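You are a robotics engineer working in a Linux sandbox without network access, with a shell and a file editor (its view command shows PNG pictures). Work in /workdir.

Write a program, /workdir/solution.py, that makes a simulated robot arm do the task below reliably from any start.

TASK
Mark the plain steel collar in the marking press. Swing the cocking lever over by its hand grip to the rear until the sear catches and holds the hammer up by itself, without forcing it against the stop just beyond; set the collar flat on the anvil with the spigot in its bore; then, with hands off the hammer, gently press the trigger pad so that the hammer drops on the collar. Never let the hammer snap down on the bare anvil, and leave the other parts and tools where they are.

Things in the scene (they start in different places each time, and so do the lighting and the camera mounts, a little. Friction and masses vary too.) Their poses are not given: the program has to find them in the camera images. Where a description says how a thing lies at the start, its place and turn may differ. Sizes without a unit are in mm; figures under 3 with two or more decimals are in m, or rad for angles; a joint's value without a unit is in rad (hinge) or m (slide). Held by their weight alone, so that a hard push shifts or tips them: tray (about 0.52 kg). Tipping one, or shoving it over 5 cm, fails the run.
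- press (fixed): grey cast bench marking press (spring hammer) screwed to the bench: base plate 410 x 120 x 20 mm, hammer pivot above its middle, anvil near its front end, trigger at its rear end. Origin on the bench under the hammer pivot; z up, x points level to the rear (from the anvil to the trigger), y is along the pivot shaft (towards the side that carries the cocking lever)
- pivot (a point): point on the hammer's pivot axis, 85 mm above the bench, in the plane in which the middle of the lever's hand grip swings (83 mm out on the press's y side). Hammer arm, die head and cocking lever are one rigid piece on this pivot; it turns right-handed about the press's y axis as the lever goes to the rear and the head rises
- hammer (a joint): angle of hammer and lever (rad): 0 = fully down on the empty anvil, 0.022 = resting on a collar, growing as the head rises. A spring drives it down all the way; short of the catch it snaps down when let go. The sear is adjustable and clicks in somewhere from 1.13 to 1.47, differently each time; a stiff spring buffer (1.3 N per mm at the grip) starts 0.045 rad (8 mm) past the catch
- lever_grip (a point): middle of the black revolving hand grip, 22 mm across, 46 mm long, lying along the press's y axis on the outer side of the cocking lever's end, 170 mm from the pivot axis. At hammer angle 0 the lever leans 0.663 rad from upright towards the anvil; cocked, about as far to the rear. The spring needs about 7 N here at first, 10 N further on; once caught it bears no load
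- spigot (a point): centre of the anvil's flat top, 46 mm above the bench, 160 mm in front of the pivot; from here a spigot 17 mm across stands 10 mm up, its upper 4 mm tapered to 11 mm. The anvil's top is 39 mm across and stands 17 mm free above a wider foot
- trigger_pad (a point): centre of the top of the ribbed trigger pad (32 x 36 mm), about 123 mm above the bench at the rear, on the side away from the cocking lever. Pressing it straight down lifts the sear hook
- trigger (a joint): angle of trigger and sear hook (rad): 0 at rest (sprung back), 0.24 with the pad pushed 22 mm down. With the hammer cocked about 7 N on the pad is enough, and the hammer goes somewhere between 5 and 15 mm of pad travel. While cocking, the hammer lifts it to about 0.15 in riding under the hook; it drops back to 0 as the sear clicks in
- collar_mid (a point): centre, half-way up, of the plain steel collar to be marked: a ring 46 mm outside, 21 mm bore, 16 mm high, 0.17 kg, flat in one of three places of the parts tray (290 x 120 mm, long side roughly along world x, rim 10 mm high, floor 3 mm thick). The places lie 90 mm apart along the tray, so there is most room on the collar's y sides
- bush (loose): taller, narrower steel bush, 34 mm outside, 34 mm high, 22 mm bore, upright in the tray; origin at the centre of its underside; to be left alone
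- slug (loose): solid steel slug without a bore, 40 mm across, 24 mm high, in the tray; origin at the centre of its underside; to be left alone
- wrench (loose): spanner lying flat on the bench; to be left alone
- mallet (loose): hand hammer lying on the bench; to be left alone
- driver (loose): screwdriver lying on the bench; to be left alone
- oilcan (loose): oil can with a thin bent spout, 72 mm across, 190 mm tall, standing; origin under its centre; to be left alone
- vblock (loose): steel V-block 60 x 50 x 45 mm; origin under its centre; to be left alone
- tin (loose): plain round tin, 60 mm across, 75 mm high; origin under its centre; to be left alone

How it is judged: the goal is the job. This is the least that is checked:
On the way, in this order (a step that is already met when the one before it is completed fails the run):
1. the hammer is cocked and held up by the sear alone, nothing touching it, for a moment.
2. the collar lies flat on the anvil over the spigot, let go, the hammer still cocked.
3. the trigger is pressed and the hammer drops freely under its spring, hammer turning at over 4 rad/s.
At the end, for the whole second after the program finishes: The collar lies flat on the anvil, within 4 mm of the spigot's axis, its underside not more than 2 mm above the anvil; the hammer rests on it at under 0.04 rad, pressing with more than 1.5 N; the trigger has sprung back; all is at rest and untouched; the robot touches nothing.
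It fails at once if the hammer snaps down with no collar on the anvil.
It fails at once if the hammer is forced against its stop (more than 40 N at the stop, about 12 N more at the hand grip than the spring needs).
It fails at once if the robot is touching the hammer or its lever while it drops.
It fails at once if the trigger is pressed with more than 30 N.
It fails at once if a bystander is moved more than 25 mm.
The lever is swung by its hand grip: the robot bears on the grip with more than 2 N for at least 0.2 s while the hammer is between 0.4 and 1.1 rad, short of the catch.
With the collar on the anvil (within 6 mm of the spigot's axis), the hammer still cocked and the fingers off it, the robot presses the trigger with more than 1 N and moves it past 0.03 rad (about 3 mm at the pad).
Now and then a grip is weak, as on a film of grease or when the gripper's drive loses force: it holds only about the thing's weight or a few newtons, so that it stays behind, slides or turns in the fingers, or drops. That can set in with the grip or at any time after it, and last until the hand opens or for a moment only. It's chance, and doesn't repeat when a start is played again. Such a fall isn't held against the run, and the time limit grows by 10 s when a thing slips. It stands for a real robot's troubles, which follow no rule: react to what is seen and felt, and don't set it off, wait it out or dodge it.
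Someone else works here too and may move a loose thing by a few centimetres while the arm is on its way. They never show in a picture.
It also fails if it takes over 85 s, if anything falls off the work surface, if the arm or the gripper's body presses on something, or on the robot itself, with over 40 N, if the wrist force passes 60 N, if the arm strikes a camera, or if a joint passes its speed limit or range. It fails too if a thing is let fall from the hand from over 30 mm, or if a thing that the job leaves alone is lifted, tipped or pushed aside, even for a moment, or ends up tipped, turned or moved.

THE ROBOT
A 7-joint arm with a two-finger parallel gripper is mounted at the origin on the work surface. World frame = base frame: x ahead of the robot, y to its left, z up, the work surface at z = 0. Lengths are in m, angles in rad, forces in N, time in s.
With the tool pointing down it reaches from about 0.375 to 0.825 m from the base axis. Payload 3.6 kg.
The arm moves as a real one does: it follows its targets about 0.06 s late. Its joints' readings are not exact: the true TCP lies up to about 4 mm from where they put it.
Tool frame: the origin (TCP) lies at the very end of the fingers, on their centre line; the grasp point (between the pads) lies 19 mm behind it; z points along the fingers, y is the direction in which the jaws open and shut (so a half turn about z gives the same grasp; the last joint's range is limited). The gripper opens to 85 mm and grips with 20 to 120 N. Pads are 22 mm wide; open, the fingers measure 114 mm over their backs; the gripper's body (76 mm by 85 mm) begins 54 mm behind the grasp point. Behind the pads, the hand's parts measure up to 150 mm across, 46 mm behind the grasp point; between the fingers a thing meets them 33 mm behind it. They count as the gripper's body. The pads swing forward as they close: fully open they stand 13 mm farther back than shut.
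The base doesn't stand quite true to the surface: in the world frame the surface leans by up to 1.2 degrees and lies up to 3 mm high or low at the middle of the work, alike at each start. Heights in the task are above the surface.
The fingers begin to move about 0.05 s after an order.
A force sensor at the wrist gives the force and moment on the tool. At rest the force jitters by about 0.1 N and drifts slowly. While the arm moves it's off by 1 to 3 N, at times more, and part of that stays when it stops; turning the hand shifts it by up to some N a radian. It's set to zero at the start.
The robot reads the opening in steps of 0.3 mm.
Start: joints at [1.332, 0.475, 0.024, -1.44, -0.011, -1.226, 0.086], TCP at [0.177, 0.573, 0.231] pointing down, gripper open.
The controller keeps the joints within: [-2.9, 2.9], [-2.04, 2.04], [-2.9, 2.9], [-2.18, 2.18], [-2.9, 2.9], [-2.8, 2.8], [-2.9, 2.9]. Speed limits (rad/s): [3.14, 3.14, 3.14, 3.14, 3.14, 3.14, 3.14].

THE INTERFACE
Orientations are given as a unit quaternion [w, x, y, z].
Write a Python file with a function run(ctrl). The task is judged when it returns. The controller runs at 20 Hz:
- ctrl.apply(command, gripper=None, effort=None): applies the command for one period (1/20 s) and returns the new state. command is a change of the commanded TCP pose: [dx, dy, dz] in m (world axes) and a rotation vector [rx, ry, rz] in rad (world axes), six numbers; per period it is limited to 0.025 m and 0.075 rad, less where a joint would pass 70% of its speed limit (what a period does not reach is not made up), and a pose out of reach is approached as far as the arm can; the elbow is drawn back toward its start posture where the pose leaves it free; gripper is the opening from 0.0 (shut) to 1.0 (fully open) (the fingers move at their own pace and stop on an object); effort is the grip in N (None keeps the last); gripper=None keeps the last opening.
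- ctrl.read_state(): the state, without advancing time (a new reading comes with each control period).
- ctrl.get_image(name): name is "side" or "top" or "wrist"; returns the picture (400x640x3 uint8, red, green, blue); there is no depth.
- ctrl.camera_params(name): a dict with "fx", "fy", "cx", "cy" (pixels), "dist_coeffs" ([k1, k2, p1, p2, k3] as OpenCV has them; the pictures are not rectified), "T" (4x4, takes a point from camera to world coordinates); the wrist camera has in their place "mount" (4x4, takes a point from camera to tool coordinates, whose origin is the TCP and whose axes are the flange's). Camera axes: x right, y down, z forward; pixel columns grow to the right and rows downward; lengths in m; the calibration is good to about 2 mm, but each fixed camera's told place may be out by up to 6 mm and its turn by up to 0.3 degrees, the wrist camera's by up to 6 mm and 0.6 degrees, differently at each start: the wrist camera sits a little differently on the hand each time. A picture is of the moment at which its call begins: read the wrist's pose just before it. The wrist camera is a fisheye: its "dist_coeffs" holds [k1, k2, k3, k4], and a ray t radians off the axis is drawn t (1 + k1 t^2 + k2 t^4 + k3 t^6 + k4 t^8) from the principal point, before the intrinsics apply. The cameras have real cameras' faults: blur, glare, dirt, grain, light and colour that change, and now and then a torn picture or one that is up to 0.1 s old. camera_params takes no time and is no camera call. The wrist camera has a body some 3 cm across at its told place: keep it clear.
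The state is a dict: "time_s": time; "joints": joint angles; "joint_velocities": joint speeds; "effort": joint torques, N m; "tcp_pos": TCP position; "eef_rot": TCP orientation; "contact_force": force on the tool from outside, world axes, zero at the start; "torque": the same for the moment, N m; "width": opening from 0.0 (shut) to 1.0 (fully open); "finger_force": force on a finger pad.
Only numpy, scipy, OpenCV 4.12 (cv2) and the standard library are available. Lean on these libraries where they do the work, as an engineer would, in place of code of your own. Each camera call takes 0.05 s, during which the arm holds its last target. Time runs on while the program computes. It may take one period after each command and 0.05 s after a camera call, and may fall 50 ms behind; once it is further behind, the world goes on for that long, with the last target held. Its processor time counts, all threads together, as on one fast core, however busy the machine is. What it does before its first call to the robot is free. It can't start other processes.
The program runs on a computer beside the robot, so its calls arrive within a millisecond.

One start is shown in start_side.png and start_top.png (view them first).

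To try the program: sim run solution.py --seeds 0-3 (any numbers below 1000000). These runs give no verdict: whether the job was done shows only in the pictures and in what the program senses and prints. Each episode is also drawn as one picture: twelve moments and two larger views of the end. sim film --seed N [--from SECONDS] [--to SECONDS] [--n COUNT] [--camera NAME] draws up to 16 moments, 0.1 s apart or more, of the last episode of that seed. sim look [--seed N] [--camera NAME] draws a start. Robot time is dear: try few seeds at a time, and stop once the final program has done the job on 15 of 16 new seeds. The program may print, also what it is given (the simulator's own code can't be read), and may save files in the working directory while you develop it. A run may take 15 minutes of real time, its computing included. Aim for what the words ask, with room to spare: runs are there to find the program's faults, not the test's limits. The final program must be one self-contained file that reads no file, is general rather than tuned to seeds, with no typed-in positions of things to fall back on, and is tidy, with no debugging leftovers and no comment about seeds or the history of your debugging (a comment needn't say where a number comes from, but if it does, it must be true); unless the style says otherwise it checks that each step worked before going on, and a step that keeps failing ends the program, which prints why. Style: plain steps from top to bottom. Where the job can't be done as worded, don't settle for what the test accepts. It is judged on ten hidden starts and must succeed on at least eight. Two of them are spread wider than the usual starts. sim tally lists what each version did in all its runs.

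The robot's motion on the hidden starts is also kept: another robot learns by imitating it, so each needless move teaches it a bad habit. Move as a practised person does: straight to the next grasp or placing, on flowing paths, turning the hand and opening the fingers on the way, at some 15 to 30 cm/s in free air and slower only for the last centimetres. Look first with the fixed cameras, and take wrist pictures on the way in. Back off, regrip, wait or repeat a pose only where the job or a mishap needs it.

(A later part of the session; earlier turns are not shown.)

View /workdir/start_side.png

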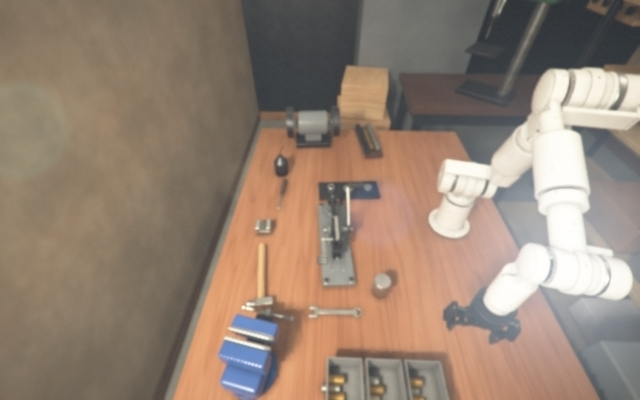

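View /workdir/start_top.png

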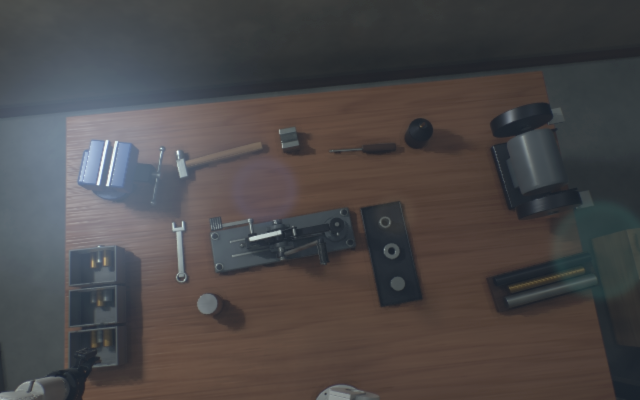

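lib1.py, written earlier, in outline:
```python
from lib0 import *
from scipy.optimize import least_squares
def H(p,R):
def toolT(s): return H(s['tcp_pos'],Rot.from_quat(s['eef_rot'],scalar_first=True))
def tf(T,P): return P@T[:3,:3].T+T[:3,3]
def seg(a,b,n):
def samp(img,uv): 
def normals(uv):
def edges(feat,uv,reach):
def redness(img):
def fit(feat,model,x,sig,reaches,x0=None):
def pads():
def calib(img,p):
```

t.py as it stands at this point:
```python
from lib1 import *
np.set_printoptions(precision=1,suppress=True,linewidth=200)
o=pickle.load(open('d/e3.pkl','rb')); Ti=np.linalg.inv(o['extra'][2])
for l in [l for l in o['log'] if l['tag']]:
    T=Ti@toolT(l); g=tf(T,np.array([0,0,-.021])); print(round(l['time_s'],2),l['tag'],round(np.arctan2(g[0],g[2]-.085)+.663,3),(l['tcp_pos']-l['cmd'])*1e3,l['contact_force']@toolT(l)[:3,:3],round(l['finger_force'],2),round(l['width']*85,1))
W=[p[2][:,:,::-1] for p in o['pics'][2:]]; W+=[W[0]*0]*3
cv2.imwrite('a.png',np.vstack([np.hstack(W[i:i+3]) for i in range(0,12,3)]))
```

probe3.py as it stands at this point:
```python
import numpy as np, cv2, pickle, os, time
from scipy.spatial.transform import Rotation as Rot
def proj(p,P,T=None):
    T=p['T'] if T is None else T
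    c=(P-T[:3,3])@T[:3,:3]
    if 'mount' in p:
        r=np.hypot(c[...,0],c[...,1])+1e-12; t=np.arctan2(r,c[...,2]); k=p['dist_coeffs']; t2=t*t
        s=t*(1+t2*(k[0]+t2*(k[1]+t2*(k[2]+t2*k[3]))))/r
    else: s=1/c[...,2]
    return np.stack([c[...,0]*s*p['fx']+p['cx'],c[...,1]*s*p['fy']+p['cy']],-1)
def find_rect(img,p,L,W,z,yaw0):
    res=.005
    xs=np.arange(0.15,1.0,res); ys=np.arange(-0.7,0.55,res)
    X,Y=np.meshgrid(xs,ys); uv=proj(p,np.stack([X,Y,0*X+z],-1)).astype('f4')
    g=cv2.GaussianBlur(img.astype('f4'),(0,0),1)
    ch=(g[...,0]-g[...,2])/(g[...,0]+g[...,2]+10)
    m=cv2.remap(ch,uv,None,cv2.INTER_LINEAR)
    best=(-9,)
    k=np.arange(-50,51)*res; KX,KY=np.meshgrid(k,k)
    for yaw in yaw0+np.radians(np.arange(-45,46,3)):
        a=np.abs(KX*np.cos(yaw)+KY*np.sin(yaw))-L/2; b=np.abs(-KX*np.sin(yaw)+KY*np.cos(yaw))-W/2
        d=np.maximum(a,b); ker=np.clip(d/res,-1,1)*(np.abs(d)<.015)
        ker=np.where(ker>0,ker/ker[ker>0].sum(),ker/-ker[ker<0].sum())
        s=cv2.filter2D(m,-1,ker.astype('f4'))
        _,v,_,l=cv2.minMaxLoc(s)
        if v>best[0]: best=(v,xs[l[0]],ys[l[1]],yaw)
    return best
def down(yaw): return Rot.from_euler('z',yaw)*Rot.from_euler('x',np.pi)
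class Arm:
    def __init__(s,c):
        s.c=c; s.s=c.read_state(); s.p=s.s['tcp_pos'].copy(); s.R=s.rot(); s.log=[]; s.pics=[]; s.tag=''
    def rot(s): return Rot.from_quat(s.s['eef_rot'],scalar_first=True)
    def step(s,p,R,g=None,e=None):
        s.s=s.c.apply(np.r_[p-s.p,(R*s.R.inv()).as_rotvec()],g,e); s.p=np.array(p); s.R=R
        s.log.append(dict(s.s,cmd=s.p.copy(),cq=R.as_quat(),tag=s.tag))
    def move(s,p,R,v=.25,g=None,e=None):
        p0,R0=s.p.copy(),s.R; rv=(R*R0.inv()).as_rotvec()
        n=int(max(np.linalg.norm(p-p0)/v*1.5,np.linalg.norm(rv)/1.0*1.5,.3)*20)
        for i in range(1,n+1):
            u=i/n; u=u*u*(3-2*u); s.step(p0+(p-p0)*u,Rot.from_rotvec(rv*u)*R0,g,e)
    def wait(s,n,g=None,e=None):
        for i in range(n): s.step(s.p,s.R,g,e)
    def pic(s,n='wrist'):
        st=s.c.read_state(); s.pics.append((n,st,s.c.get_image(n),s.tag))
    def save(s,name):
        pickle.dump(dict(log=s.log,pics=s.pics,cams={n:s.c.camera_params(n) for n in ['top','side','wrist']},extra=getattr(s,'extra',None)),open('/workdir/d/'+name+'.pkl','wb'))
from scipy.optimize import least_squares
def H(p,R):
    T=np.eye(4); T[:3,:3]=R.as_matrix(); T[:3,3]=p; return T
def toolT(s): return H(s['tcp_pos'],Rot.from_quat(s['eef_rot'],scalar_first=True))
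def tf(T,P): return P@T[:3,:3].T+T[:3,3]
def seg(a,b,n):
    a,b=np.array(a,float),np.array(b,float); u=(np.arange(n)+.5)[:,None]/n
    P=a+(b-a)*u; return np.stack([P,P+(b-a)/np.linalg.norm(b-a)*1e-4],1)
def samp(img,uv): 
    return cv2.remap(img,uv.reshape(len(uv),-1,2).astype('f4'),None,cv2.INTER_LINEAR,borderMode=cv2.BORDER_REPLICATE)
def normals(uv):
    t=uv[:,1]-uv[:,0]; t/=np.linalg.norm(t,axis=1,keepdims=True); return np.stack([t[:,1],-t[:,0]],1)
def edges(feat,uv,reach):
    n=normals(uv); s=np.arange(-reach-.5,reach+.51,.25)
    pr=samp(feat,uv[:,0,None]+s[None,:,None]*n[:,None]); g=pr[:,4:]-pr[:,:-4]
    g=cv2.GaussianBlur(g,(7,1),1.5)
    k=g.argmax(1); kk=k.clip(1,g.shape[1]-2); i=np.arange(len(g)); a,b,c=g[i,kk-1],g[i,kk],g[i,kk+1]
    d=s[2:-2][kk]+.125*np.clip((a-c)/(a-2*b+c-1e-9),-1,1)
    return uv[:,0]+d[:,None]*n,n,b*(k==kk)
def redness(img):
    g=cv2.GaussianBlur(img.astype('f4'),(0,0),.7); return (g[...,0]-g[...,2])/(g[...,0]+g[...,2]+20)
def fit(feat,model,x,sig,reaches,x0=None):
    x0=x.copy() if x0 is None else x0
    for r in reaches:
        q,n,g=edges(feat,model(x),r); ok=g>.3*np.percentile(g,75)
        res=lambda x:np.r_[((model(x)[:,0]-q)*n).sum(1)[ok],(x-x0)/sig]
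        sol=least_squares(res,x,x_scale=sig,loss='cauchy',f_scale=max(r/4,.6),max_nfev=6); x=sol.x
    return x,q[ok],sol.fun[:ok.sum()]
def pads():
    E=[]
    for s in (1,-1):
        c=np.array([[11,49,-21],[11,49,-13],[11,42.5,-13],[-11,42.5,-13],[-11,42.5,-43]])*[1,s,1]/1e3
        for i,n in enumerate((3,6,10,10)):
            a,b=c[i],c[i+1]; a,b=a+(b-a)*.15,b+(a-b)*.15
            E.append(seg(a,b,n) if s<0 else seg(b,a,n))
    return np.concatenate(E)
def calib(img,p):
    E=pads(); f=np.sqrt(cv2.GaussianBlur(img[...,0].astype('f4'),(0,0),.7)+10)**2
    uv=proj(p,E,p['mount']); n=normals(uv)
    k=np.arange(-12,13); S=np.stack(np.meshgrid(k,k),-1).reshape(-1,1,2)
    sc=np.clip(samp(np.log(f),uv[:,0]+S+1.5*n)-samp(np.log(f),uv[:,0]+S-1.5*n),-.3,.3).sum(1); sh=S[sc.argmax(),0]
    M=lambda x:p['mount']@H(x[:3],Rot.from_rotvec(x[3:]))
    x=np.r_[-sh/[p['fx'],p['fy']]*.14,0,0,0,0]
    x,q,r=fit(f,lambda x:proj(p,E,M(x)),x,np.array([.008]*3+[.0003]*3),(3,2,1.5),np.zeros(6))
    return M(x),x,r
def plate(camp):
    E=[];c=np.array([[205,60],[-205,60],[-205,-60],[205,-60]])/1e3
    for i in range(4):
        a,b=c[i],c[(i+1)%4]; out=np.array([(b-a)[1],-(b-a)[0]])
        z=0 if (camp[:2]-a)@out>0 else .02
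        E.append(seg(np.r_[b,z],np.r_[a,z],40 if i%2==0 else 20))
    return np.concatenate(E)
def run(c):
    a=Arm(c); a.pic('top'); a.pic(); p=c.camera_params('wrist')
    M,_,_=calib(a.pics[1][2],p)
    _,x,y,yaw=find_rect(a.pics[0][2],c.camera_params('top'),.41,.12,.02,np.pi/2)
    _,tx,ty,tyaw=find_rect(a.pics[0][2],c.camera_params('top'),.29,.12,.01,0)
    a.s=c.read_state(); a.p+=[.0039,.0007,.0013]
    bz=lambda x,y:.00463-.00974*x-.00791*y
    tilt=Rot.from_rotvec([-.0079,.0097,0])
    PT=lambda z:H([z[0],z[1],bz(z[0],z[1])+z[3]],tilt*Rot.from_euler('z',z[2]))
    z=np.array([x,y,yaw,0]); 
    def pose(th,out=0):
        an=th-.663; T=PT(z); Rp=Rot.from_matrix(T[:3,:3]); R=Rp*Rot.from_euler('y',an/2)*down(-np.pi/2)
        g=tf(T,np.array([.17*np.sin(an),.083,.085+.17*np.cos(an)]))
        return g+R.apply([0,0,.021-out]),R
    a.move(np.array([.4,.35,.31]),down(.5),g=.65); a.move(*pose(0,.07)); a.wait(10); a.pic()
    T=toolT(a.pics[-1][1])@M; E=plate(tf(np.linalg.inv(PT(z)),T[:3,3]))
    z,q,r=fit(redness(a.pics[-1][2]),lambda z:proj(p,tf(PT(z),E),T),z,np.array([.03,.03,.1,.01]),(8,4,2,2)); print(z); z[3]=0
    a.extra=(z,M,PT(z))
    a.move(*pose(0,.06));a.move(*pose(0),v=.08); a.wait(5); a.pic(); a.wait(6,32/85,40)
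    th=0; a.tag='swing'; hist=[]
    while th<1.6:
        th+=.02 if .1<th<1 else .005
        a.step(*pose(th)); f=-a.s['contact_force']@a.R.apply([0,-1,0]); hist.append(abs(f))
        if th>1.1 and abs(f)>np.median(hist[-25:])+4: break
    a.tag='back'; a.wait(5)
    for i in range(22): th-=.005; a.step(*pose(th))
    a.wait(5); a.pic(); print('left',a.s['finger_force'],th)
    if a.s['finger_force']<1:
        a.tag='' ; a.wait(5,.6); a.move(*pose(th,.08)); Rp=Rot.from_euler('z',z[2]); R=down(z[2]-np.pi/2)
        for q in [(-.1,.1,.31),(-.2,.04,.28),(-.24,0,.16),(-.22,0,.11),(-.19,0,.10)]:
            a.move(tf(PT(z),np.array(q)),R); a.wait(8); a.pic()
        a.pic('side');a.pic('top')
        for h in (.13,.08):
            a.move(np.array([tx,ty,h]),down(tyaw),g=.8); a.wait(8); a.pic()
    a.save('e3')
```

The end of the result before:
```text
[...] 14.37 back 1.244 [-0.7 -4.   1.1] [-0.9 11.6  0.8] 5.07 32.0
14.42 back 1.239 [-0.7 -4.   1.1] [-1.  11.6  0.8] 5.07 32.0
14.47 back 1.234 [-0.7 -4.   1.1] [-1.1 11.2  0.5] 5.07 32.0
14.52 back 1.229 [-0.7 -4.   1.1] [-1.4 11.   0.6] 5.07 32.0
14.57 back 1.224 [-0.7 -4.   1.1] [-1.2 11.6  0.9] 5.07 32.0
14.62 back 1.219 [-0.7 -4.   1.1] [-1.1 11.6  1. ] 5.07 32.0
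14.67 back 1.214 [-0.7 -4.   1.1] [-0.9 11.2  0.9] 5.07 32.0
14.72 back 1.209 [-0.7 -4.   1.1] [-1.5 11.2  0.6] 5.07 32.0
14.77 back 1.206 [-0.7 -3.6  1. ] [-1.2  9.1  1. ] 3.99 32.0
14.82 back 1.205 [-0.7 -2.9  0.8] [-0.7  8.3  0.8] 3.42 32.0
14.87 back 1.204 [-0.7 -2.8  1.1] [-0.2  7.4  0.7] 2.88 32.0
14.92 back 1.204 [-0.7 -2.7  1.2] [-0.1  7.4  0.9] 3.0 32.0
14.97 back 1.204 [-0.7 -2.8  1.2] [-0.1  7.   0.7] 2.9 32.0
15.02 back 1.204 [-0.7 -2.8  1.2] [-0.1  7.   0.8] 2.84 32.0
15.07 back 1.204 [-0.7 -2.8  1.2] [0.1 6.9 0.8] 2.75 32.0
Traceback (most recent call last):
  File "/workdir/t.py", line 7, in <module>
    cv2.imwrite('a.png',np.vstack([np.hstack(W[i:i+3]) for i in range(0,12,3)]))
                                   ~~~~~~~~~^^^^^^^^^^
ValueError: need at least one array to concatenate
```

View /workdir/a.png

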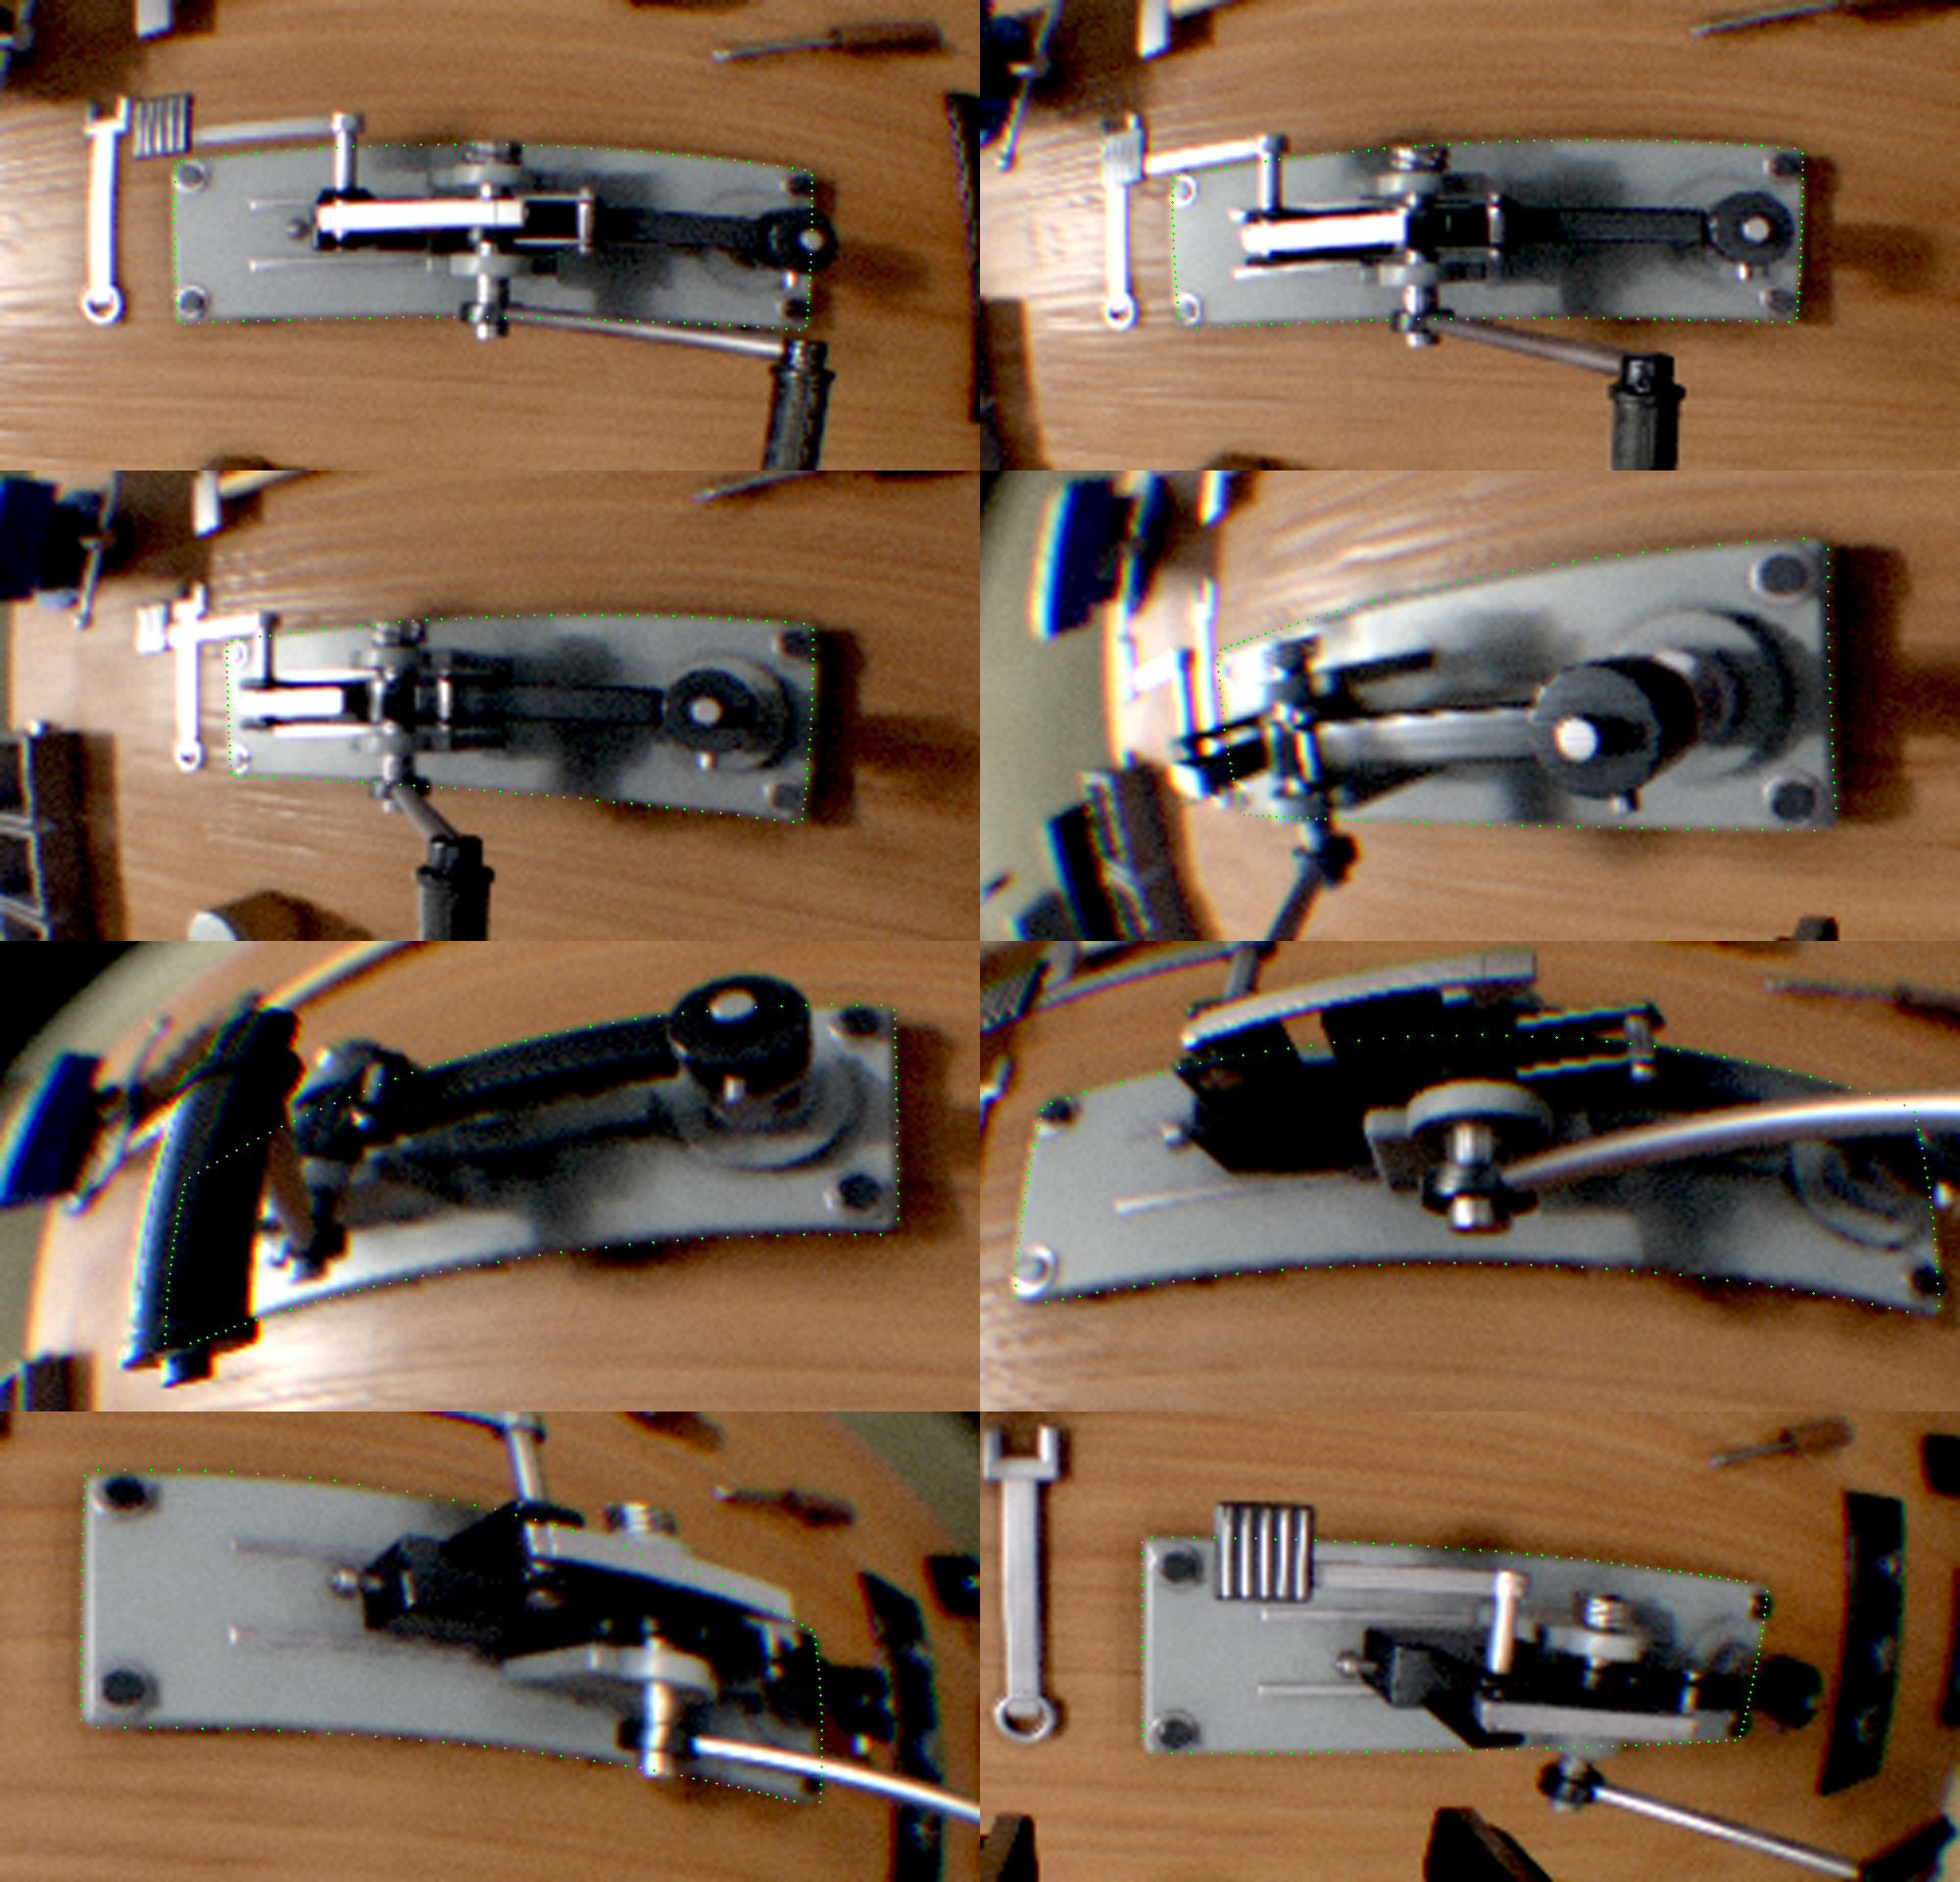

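```bash
cd /workdir; python3 - <<'E'
s=open('probe3.py').read()
s=s.replace("for i in range(22)","for i in range(32)")
s=s.replace("""    a.save('e3')""","""        cp=tf(H([tx,ty,0],Rot.from_euler('z',tyaw)),np.array([-.09,0,0]))
        for h in (.08,.05,.03):
            a.move(np.array([cp[0],cp[1],h]),down(tyaw),g=.8); a.wait(8); a.pic()
    a.save('e3')""")
open('probe3.py','w').write(s)
E
sim run probe3.py --seeds 3; cat > t.py <<'E'
from lib1 import *
o=pickle.load(open('d/e3.pkl','rb'))
W=[p[2][:,:,::-1] for p in o['pics'][2:]]; W+=[W[0]*0]*3
cv2.imwrite('a.png',np.vstack([np.hstack(W[i:i+3]) for i in range(0,15,3)]))
W=[cv2.resize(p[2][130:290,220:440,::-1],None,fx=4,fy=4,interpolation=cv2.INTER_CUBIC) for p in o['pics'][2:] if p[0]=='wrist']
W=[W[i] for i in (1,5,6,7,9,10,11,12)]
cv2.imwrite('b.png',np.vstack([np.hstack(W[i:i+2]) for i in range(0,6,2)]))
E
python3 t.py
```

View /workdir/a.png

View /workdir/b.png

```text
seed 3: ran (28.27 s, 0.17 s of it while the program computed)
  peaks (forces smoothed over 0.04 s; joint_speed as a share of its limit): {'wrist_N': 14.71, 'joint_speed': 0.25}
  printed:
    [ 0.55098739  0.13728033  1.61631992 -0.00789612]
    left 0.0 1.1699999999999968
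seed 3 drawn, picture: /workdir/pics/film_12_3.png
1 run
```

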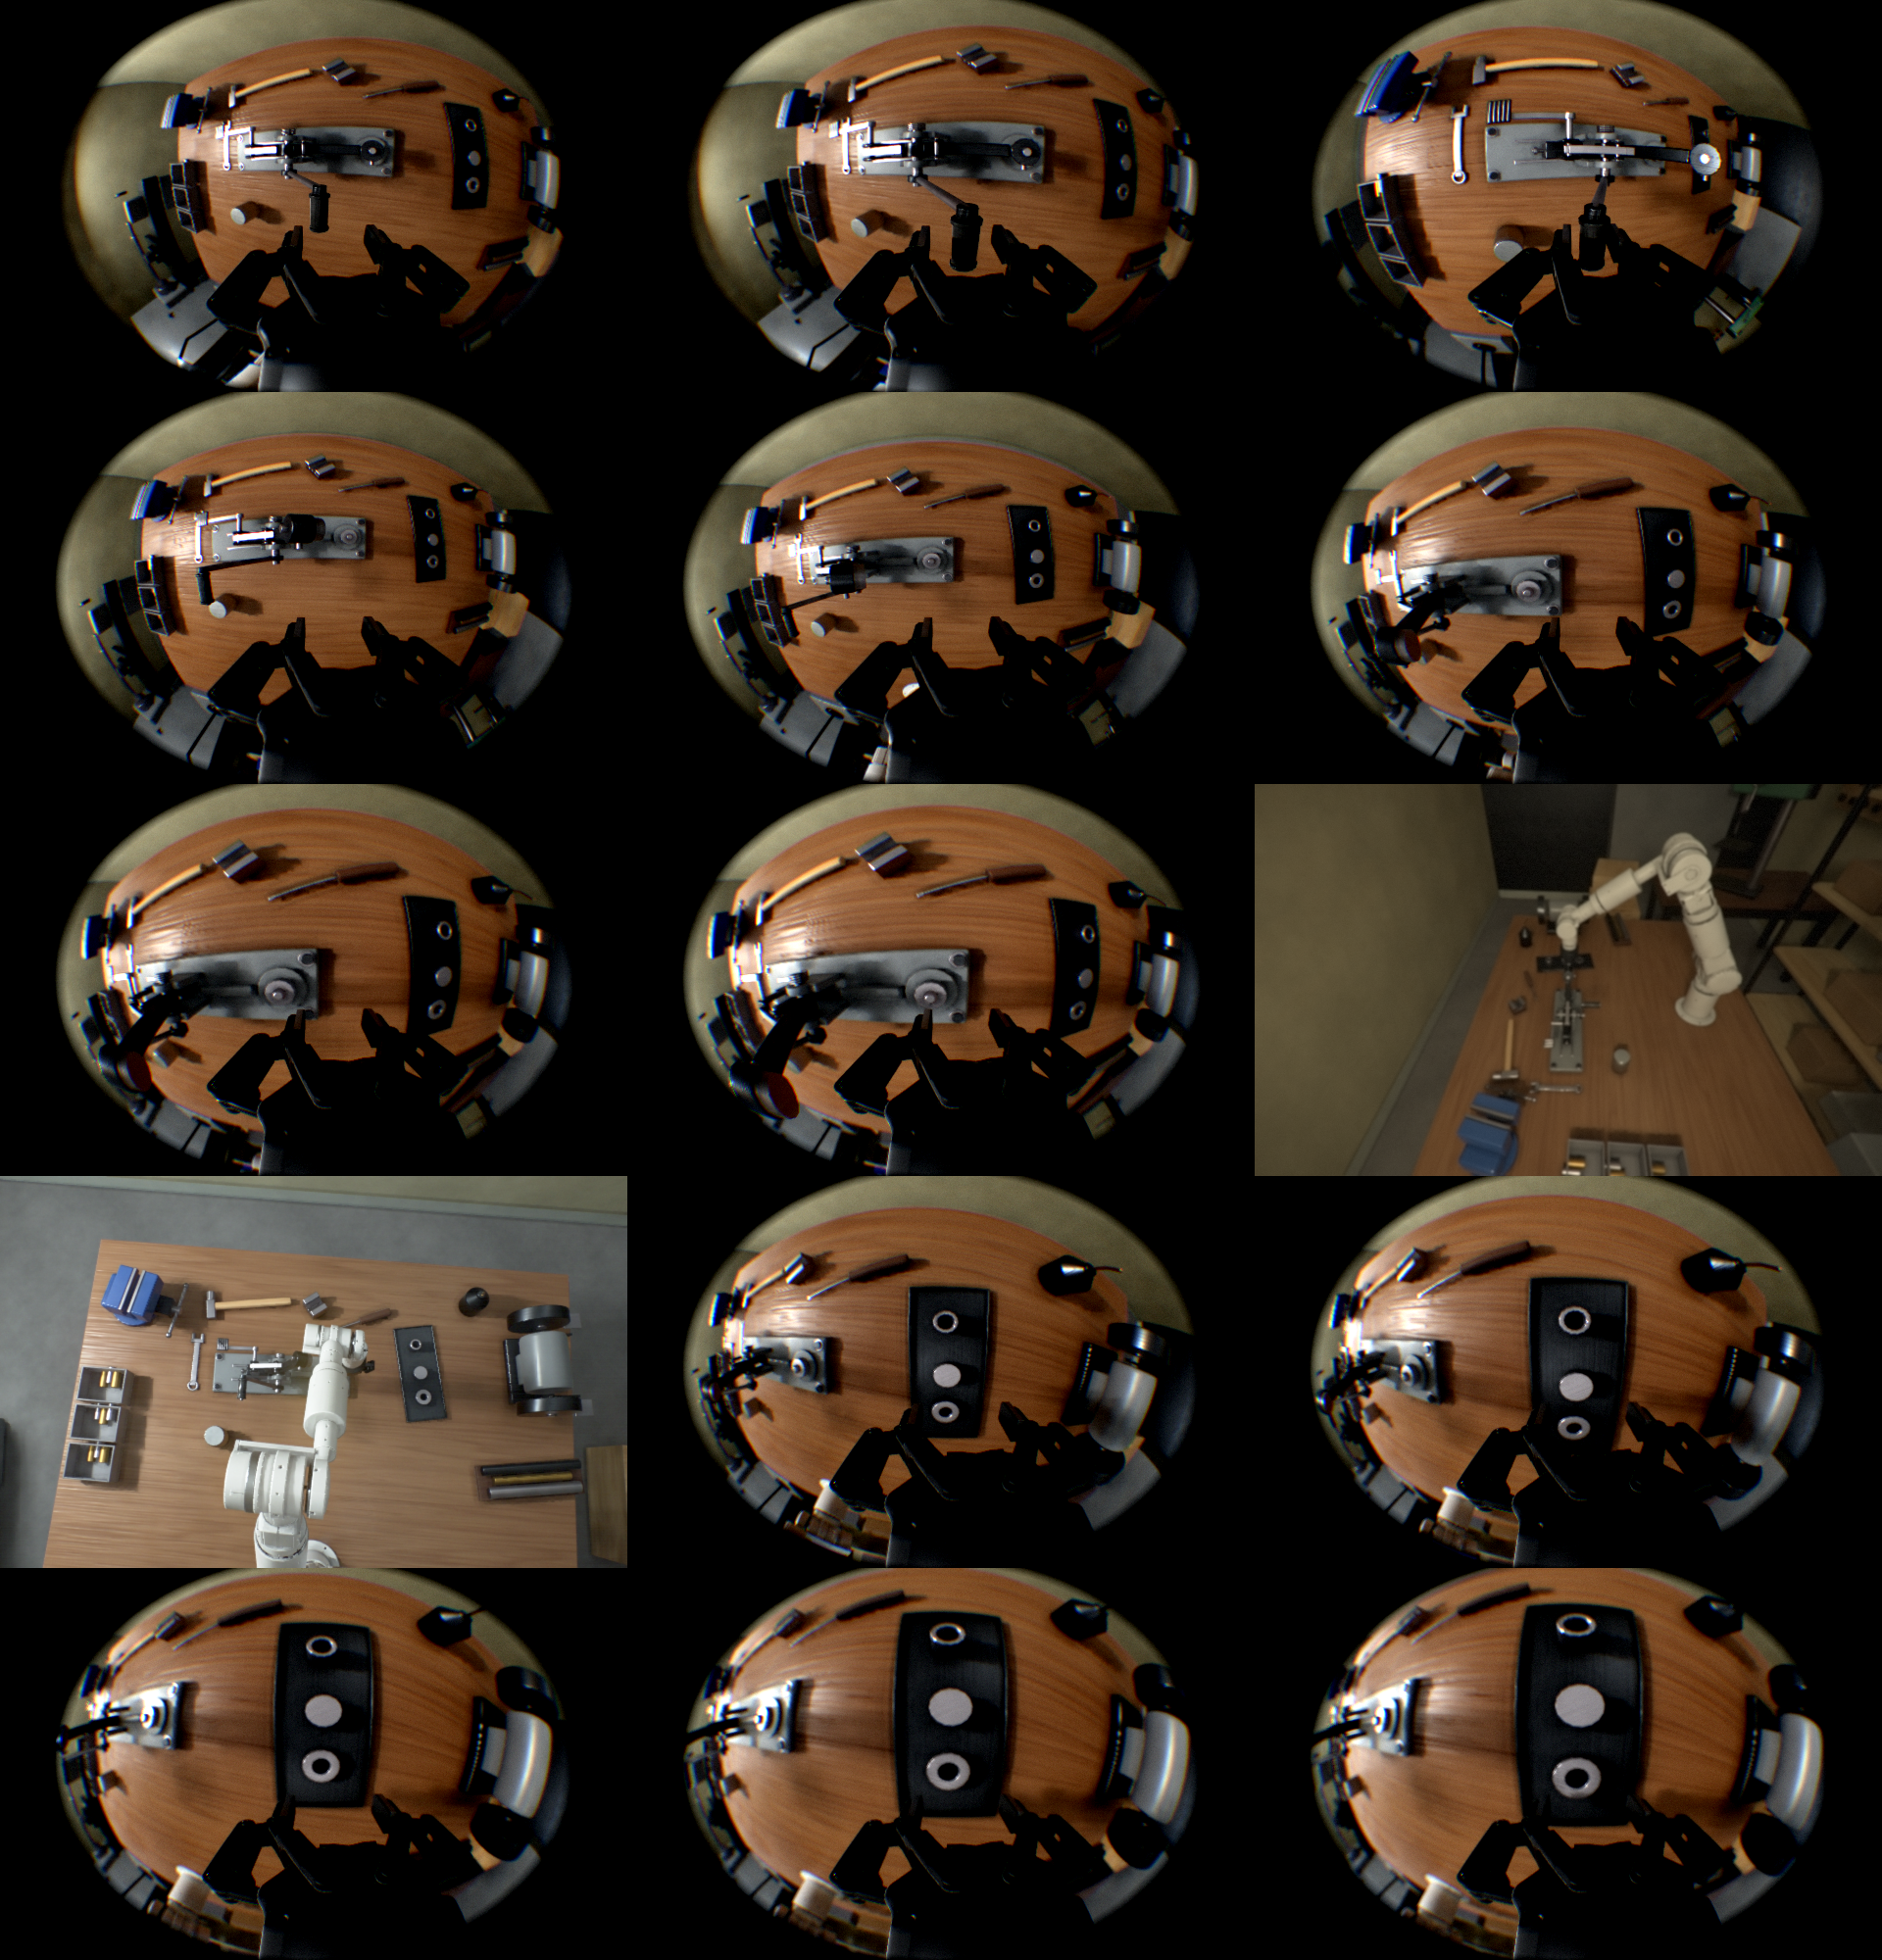

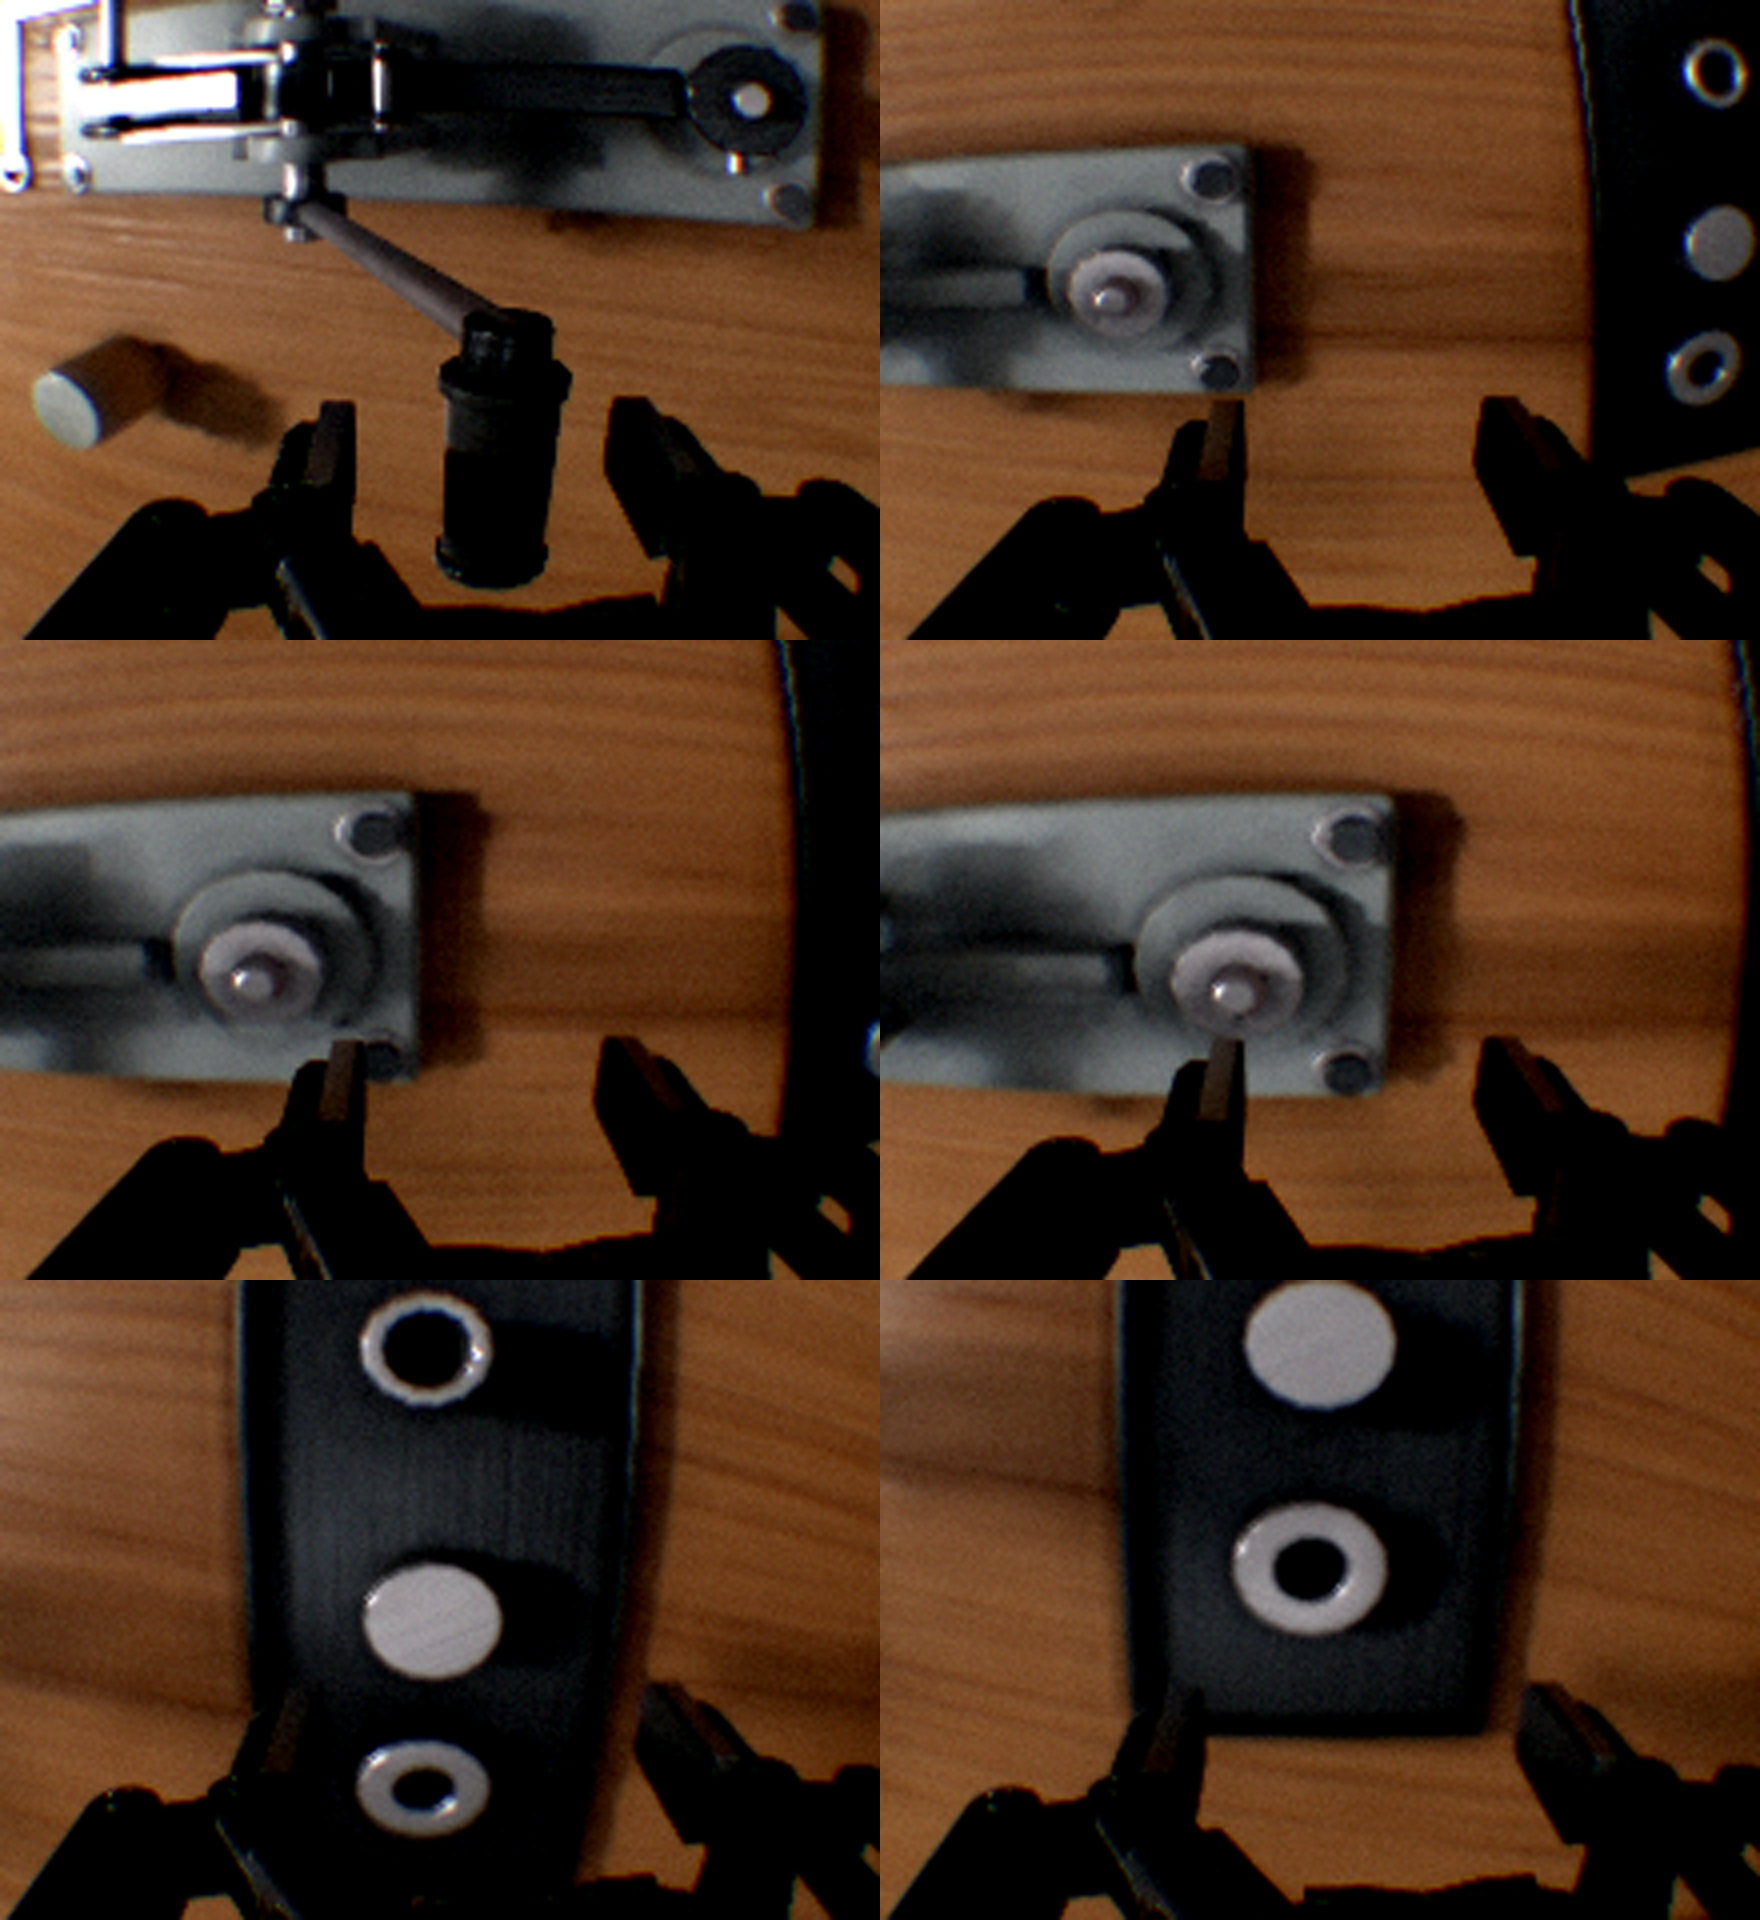

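```bash
cd /workdir; cat > t.py <<'E'
from lib1 import *
import glob
np.set_printoptions(precision=2,suppress=True,linewidth=200)
def rectify(f,p,T,G,half,res):
    k=np.arange(-half,half+res/2,res); X,Y=np.meshgrid(k,k)
    return samp(f,proj(p,tf(G,np.stack([X,Y,0*X],-1)),T)),k
def score(m,res,radii):
    m=cv2.GaussianBlur(m,(0,0),.001/res); gx,gy=cv2.Sobel(m,-1,1,0),cv2.Sobel(m,-1,0,1); mag=np.hypot(gx,gy); mag+=np.percentile(mag,85)+1e-6
    k=np.arange(-.03,.0301,res); X,Y=np.meshgrid(k,k); r=np.hypot(X,Y)+1e-9; S=[]
    for R in radii:
        w=np.exp(-.5*((r-abs(R))/.001)**2); w*=-np.sign(R)/w.sum()
        S.append(cv2.filter2D(gx/mag,-1,w*X/r)+cv2.filter2D(gy/mag,-1,w*Y/r))
    return np.min(S,0)
def peaks(s,k):
    o=[]; s=s.copy()
    for i in range(3):
        _,v,_,l=cv2.minMaxLoc(s); o.append((round(v,2),round(k[l[0]]*1e3),round(k[l[1]]*1e3))); cv2.circle(s,l,12,-1,-1)
    return o
for f in sorted(glob.glob('d/s*.pkl')):
    o=pickle.load(open(f,'rb')); p,im=o['top']; _,x,y,yaw=find_rect(im[0],p,.29,.12,.01,0)
    m,k=rectify(im[0][...,2].astype('f4'),p,None,H([x,y,.019],Rot.from_euler('z',yaw)),.15,.0015)
    print(peaks(score(m,.0015,(.0225,-.011)),k),peaks(score(m,.0015,(.0205,)),k)[:2],peaks(score(m,.0015,(.017,-.011)),k)[:2])
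o=pickle.load(open('d/e3.pkl','rb')); p=o['cams']['wrist']; M=o['extra'][1]; PT=o['extra'][2]
for w in o['pics'][2:]:
    if w[0]!='wrist': continue
    T=toolT(w[1])@M; t=time.process_time()
    m,k=rectify(w[2][...,2].astype('f4'),p,T,H([.59,-.29,.020],Rot.identity()),.15,.0015)
    print(w[1]['tcp_pos']*1e3,peaks(score(m,.0015,(.0225,-.011)),k),peaks(score(m,.0015,(.0205,)),k)[:2],peaks(score(m,.0015,(.017,-.011)),k)[:2],time.process_time()-t)
o1=pickle.load(open('d/e1.pkl','rb')); W=[q for q in o1['pics'] if q[0]=='wrist']; out=[]
PT=PT.copy(); PT[:2,3]=.5514,.134
for w in [W[1],W[3],W[9],W[10],W[11],o['pics'][4]]:
    m,k=rectify(w[2],p,toolT(w[1])@M,PT@H([.16,-.05,.123],Rot.identity()),.06,.00025); m=m[:,:,::-1].copy()
    for i in range(0,480,40): m[i,:]=m[:,i]=(0,255,0) if i==240 else (0,90,0)
    out.append(m)
cv2.imwrite('a.png',np.vstack([np.hstack(out[:3]),np.hstack(out[3:])]))
E
python3 t.py
```

View /workdir/a.png

```text
[(0.83, 84, -1), (0.3, -75, -7), (0.2, 116, 6)] [(0.84, 11, 0), (0.79, 84, -1)] [(0.83, -79, -9), (0.22, 83, 0)]
[(0.86, 17, -3), (0.38, 102, -6), (0.22, 17, -31)] [(0.85, -91, -1), (0.82, 17, -3)] [(0.84, 99, -6), (0.31, 18, -1)]
[(0.85, -73, 5), (0.3, 92, 2), (0.21, -52, 30)] [(0.85, 0, 0), (0.79, -73, 5)] [(0.81, 89, 0), (0.22, -73, 6)]
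[(0.87, 11, 6), (0.37, 104, 2), (0.22, 29, 30)] [(0.8, 12, 8), (0.8, -85, 5)] [(0.82, 101, 0), (0.22, 12, 5)]
[(0.78, 15, -4), (0.34, 93, -3), (0.24, -54, 149)] [(0.78, -90, 0), (0.69, 15, -4)] [(0.75, 93, -6), (0.3, -51, 146)]
[(0.85, 95, 5), (0.32, -84, -1), (0.3, 108, 122)] [(0.85, 2, -1), (0.77, 95, 5)] [(0.83, -87, 2), (0.4, 110, 120)]
[(0.82, -82, 15), (0.37, 93, -7), (0.23, -109, 33)] [(0.8, -6, -3), (0.77, -82, 15)] [(0.74, 96, -9), (0.27, -84, 17)]
[(0.84, -88, -7), (0.38, 14, -1), (0.17, -76, -37)] [(0.83, 87, -7), (0.79, -88, -7)] [(0.82, 11, -3), (0.18, 36, 74)]
[476.92   2.57 265.2 ] [(0.79, -70, 8), (0.41, 87, 32), (0.19, 99, 5)] [(0.82, -1, 15), (0.82, -70, 9)] [(0.77, 84, 30), (0.33, -72, 11)] 0.034408413000000415
[474.5   37.74 198.15] [(0.75, -70, 11), (0.37, 87, 29), (0.21, 71, 2)] [(0.8, -72, 11), (0.79, -1, 15)] [(0.64, 86, 27), (0.38, -70, 11)] 0.03346332399999996
[466.59 213.53 211.76] [(0.26, 2, -75), (0.23, -75, 3), (0.21, -24, 122)] [(0.58, -15, 38), (0.52, -16, -85)] [(0.19, -78, 3), (0.19, -27, 123)] 0.03280847600000003
[458.14  37.75 310.04] [(0.77, -72, 11), (0.39, 86, 32), (0.24, 102, 8)] [(0.81, -1, 17), (0.78, -72, 11)] [(0.71, 84, 29), (0.34, -72, 11)] 0.03232969000000008
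[523.49 -60.54 279.73] [(0.83, -70, 5), (0.37, 81, 27), (0.2, 90, 0)] [(0.85, -1, 14), (0.81, -70, 6)] [(0.79, 84, 29), (0.32, -70, 6)] 0.035788053999999736
[ 563.48 -100.96  158.93] [(0.78, -69, 5), (0.37, 81, 27), (0.17, 90, -49)] [(0.84, 0, 11), (0.79, -69, 5)] [(0.83, 84, 26), (0.29, -69, 6)] 0.03695754600000001
[561.62 -83.54 110.54] [(0.75, -67, 6), (0.34, 81, 24), (0.17, -79, 32)] [(0.82, 0, 11), (0.79, -67, 6)] [(0.83, 84, 23), (0.37, -69, 8)] 0.03676239899999967
[560.24 -52.89  99.26] [(0.7, -67, 8), (0.4, 87, 23), (0.23, 114, -21)] [(0.8, 0, 11), (0.78, -67, 8)] [(0.74, 84, 21), (0.4, -67, 9)] 0.03580557700000009
[ 590.16 -290.03  130.06] [(0.84, -67, -3), (0.2, -10, 35), (0.19, 81, 33)] [(0.89, -1, 9), (0.83, -67, -1)] [(0.86, 84, 30), (0.33, -67, 0)] 0.036118946999999846
[ 590.09 -289.73   79.48] [(0.81, -67, -1), (0.22, 89, 29), (0.18, 104, 48)] [(0.89, -1, 9), (0.81, -67, -1)] [(0.86, 84, 29), (0.34, -66, 0)] 0.041350690000000245
[ 503.68 -306.73   79.79] [(0.86, -70, -4), (0.35, 89, 33), (0.2, -99, -12)] [(0.89, 0, 9), (0.87, -70, -3)] [(0.84, 89, 30), (0.46, -70, -1)] 0.03440487900000022
[ 501.61 -308.71   50.2 ] [(0.85, -70, -4), (0.34, 87, 27), (0.22, -51, 21)] [(0.88, 0, 9), (0.86, -70, -3)] [(0.83, 90, 30), (0.41, -69, -1)] 0.03684749399999987
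[ 501.78 -308.49   29.64] [(0.81, -70, -4), (0.35, 93, 33), (0.21, -46, 15)] [(0.88, 0, 9), (0.84, -69, -3)] [(0.8, 92, 30), (0.53, -69, -1)] 0.03472293500000001
```

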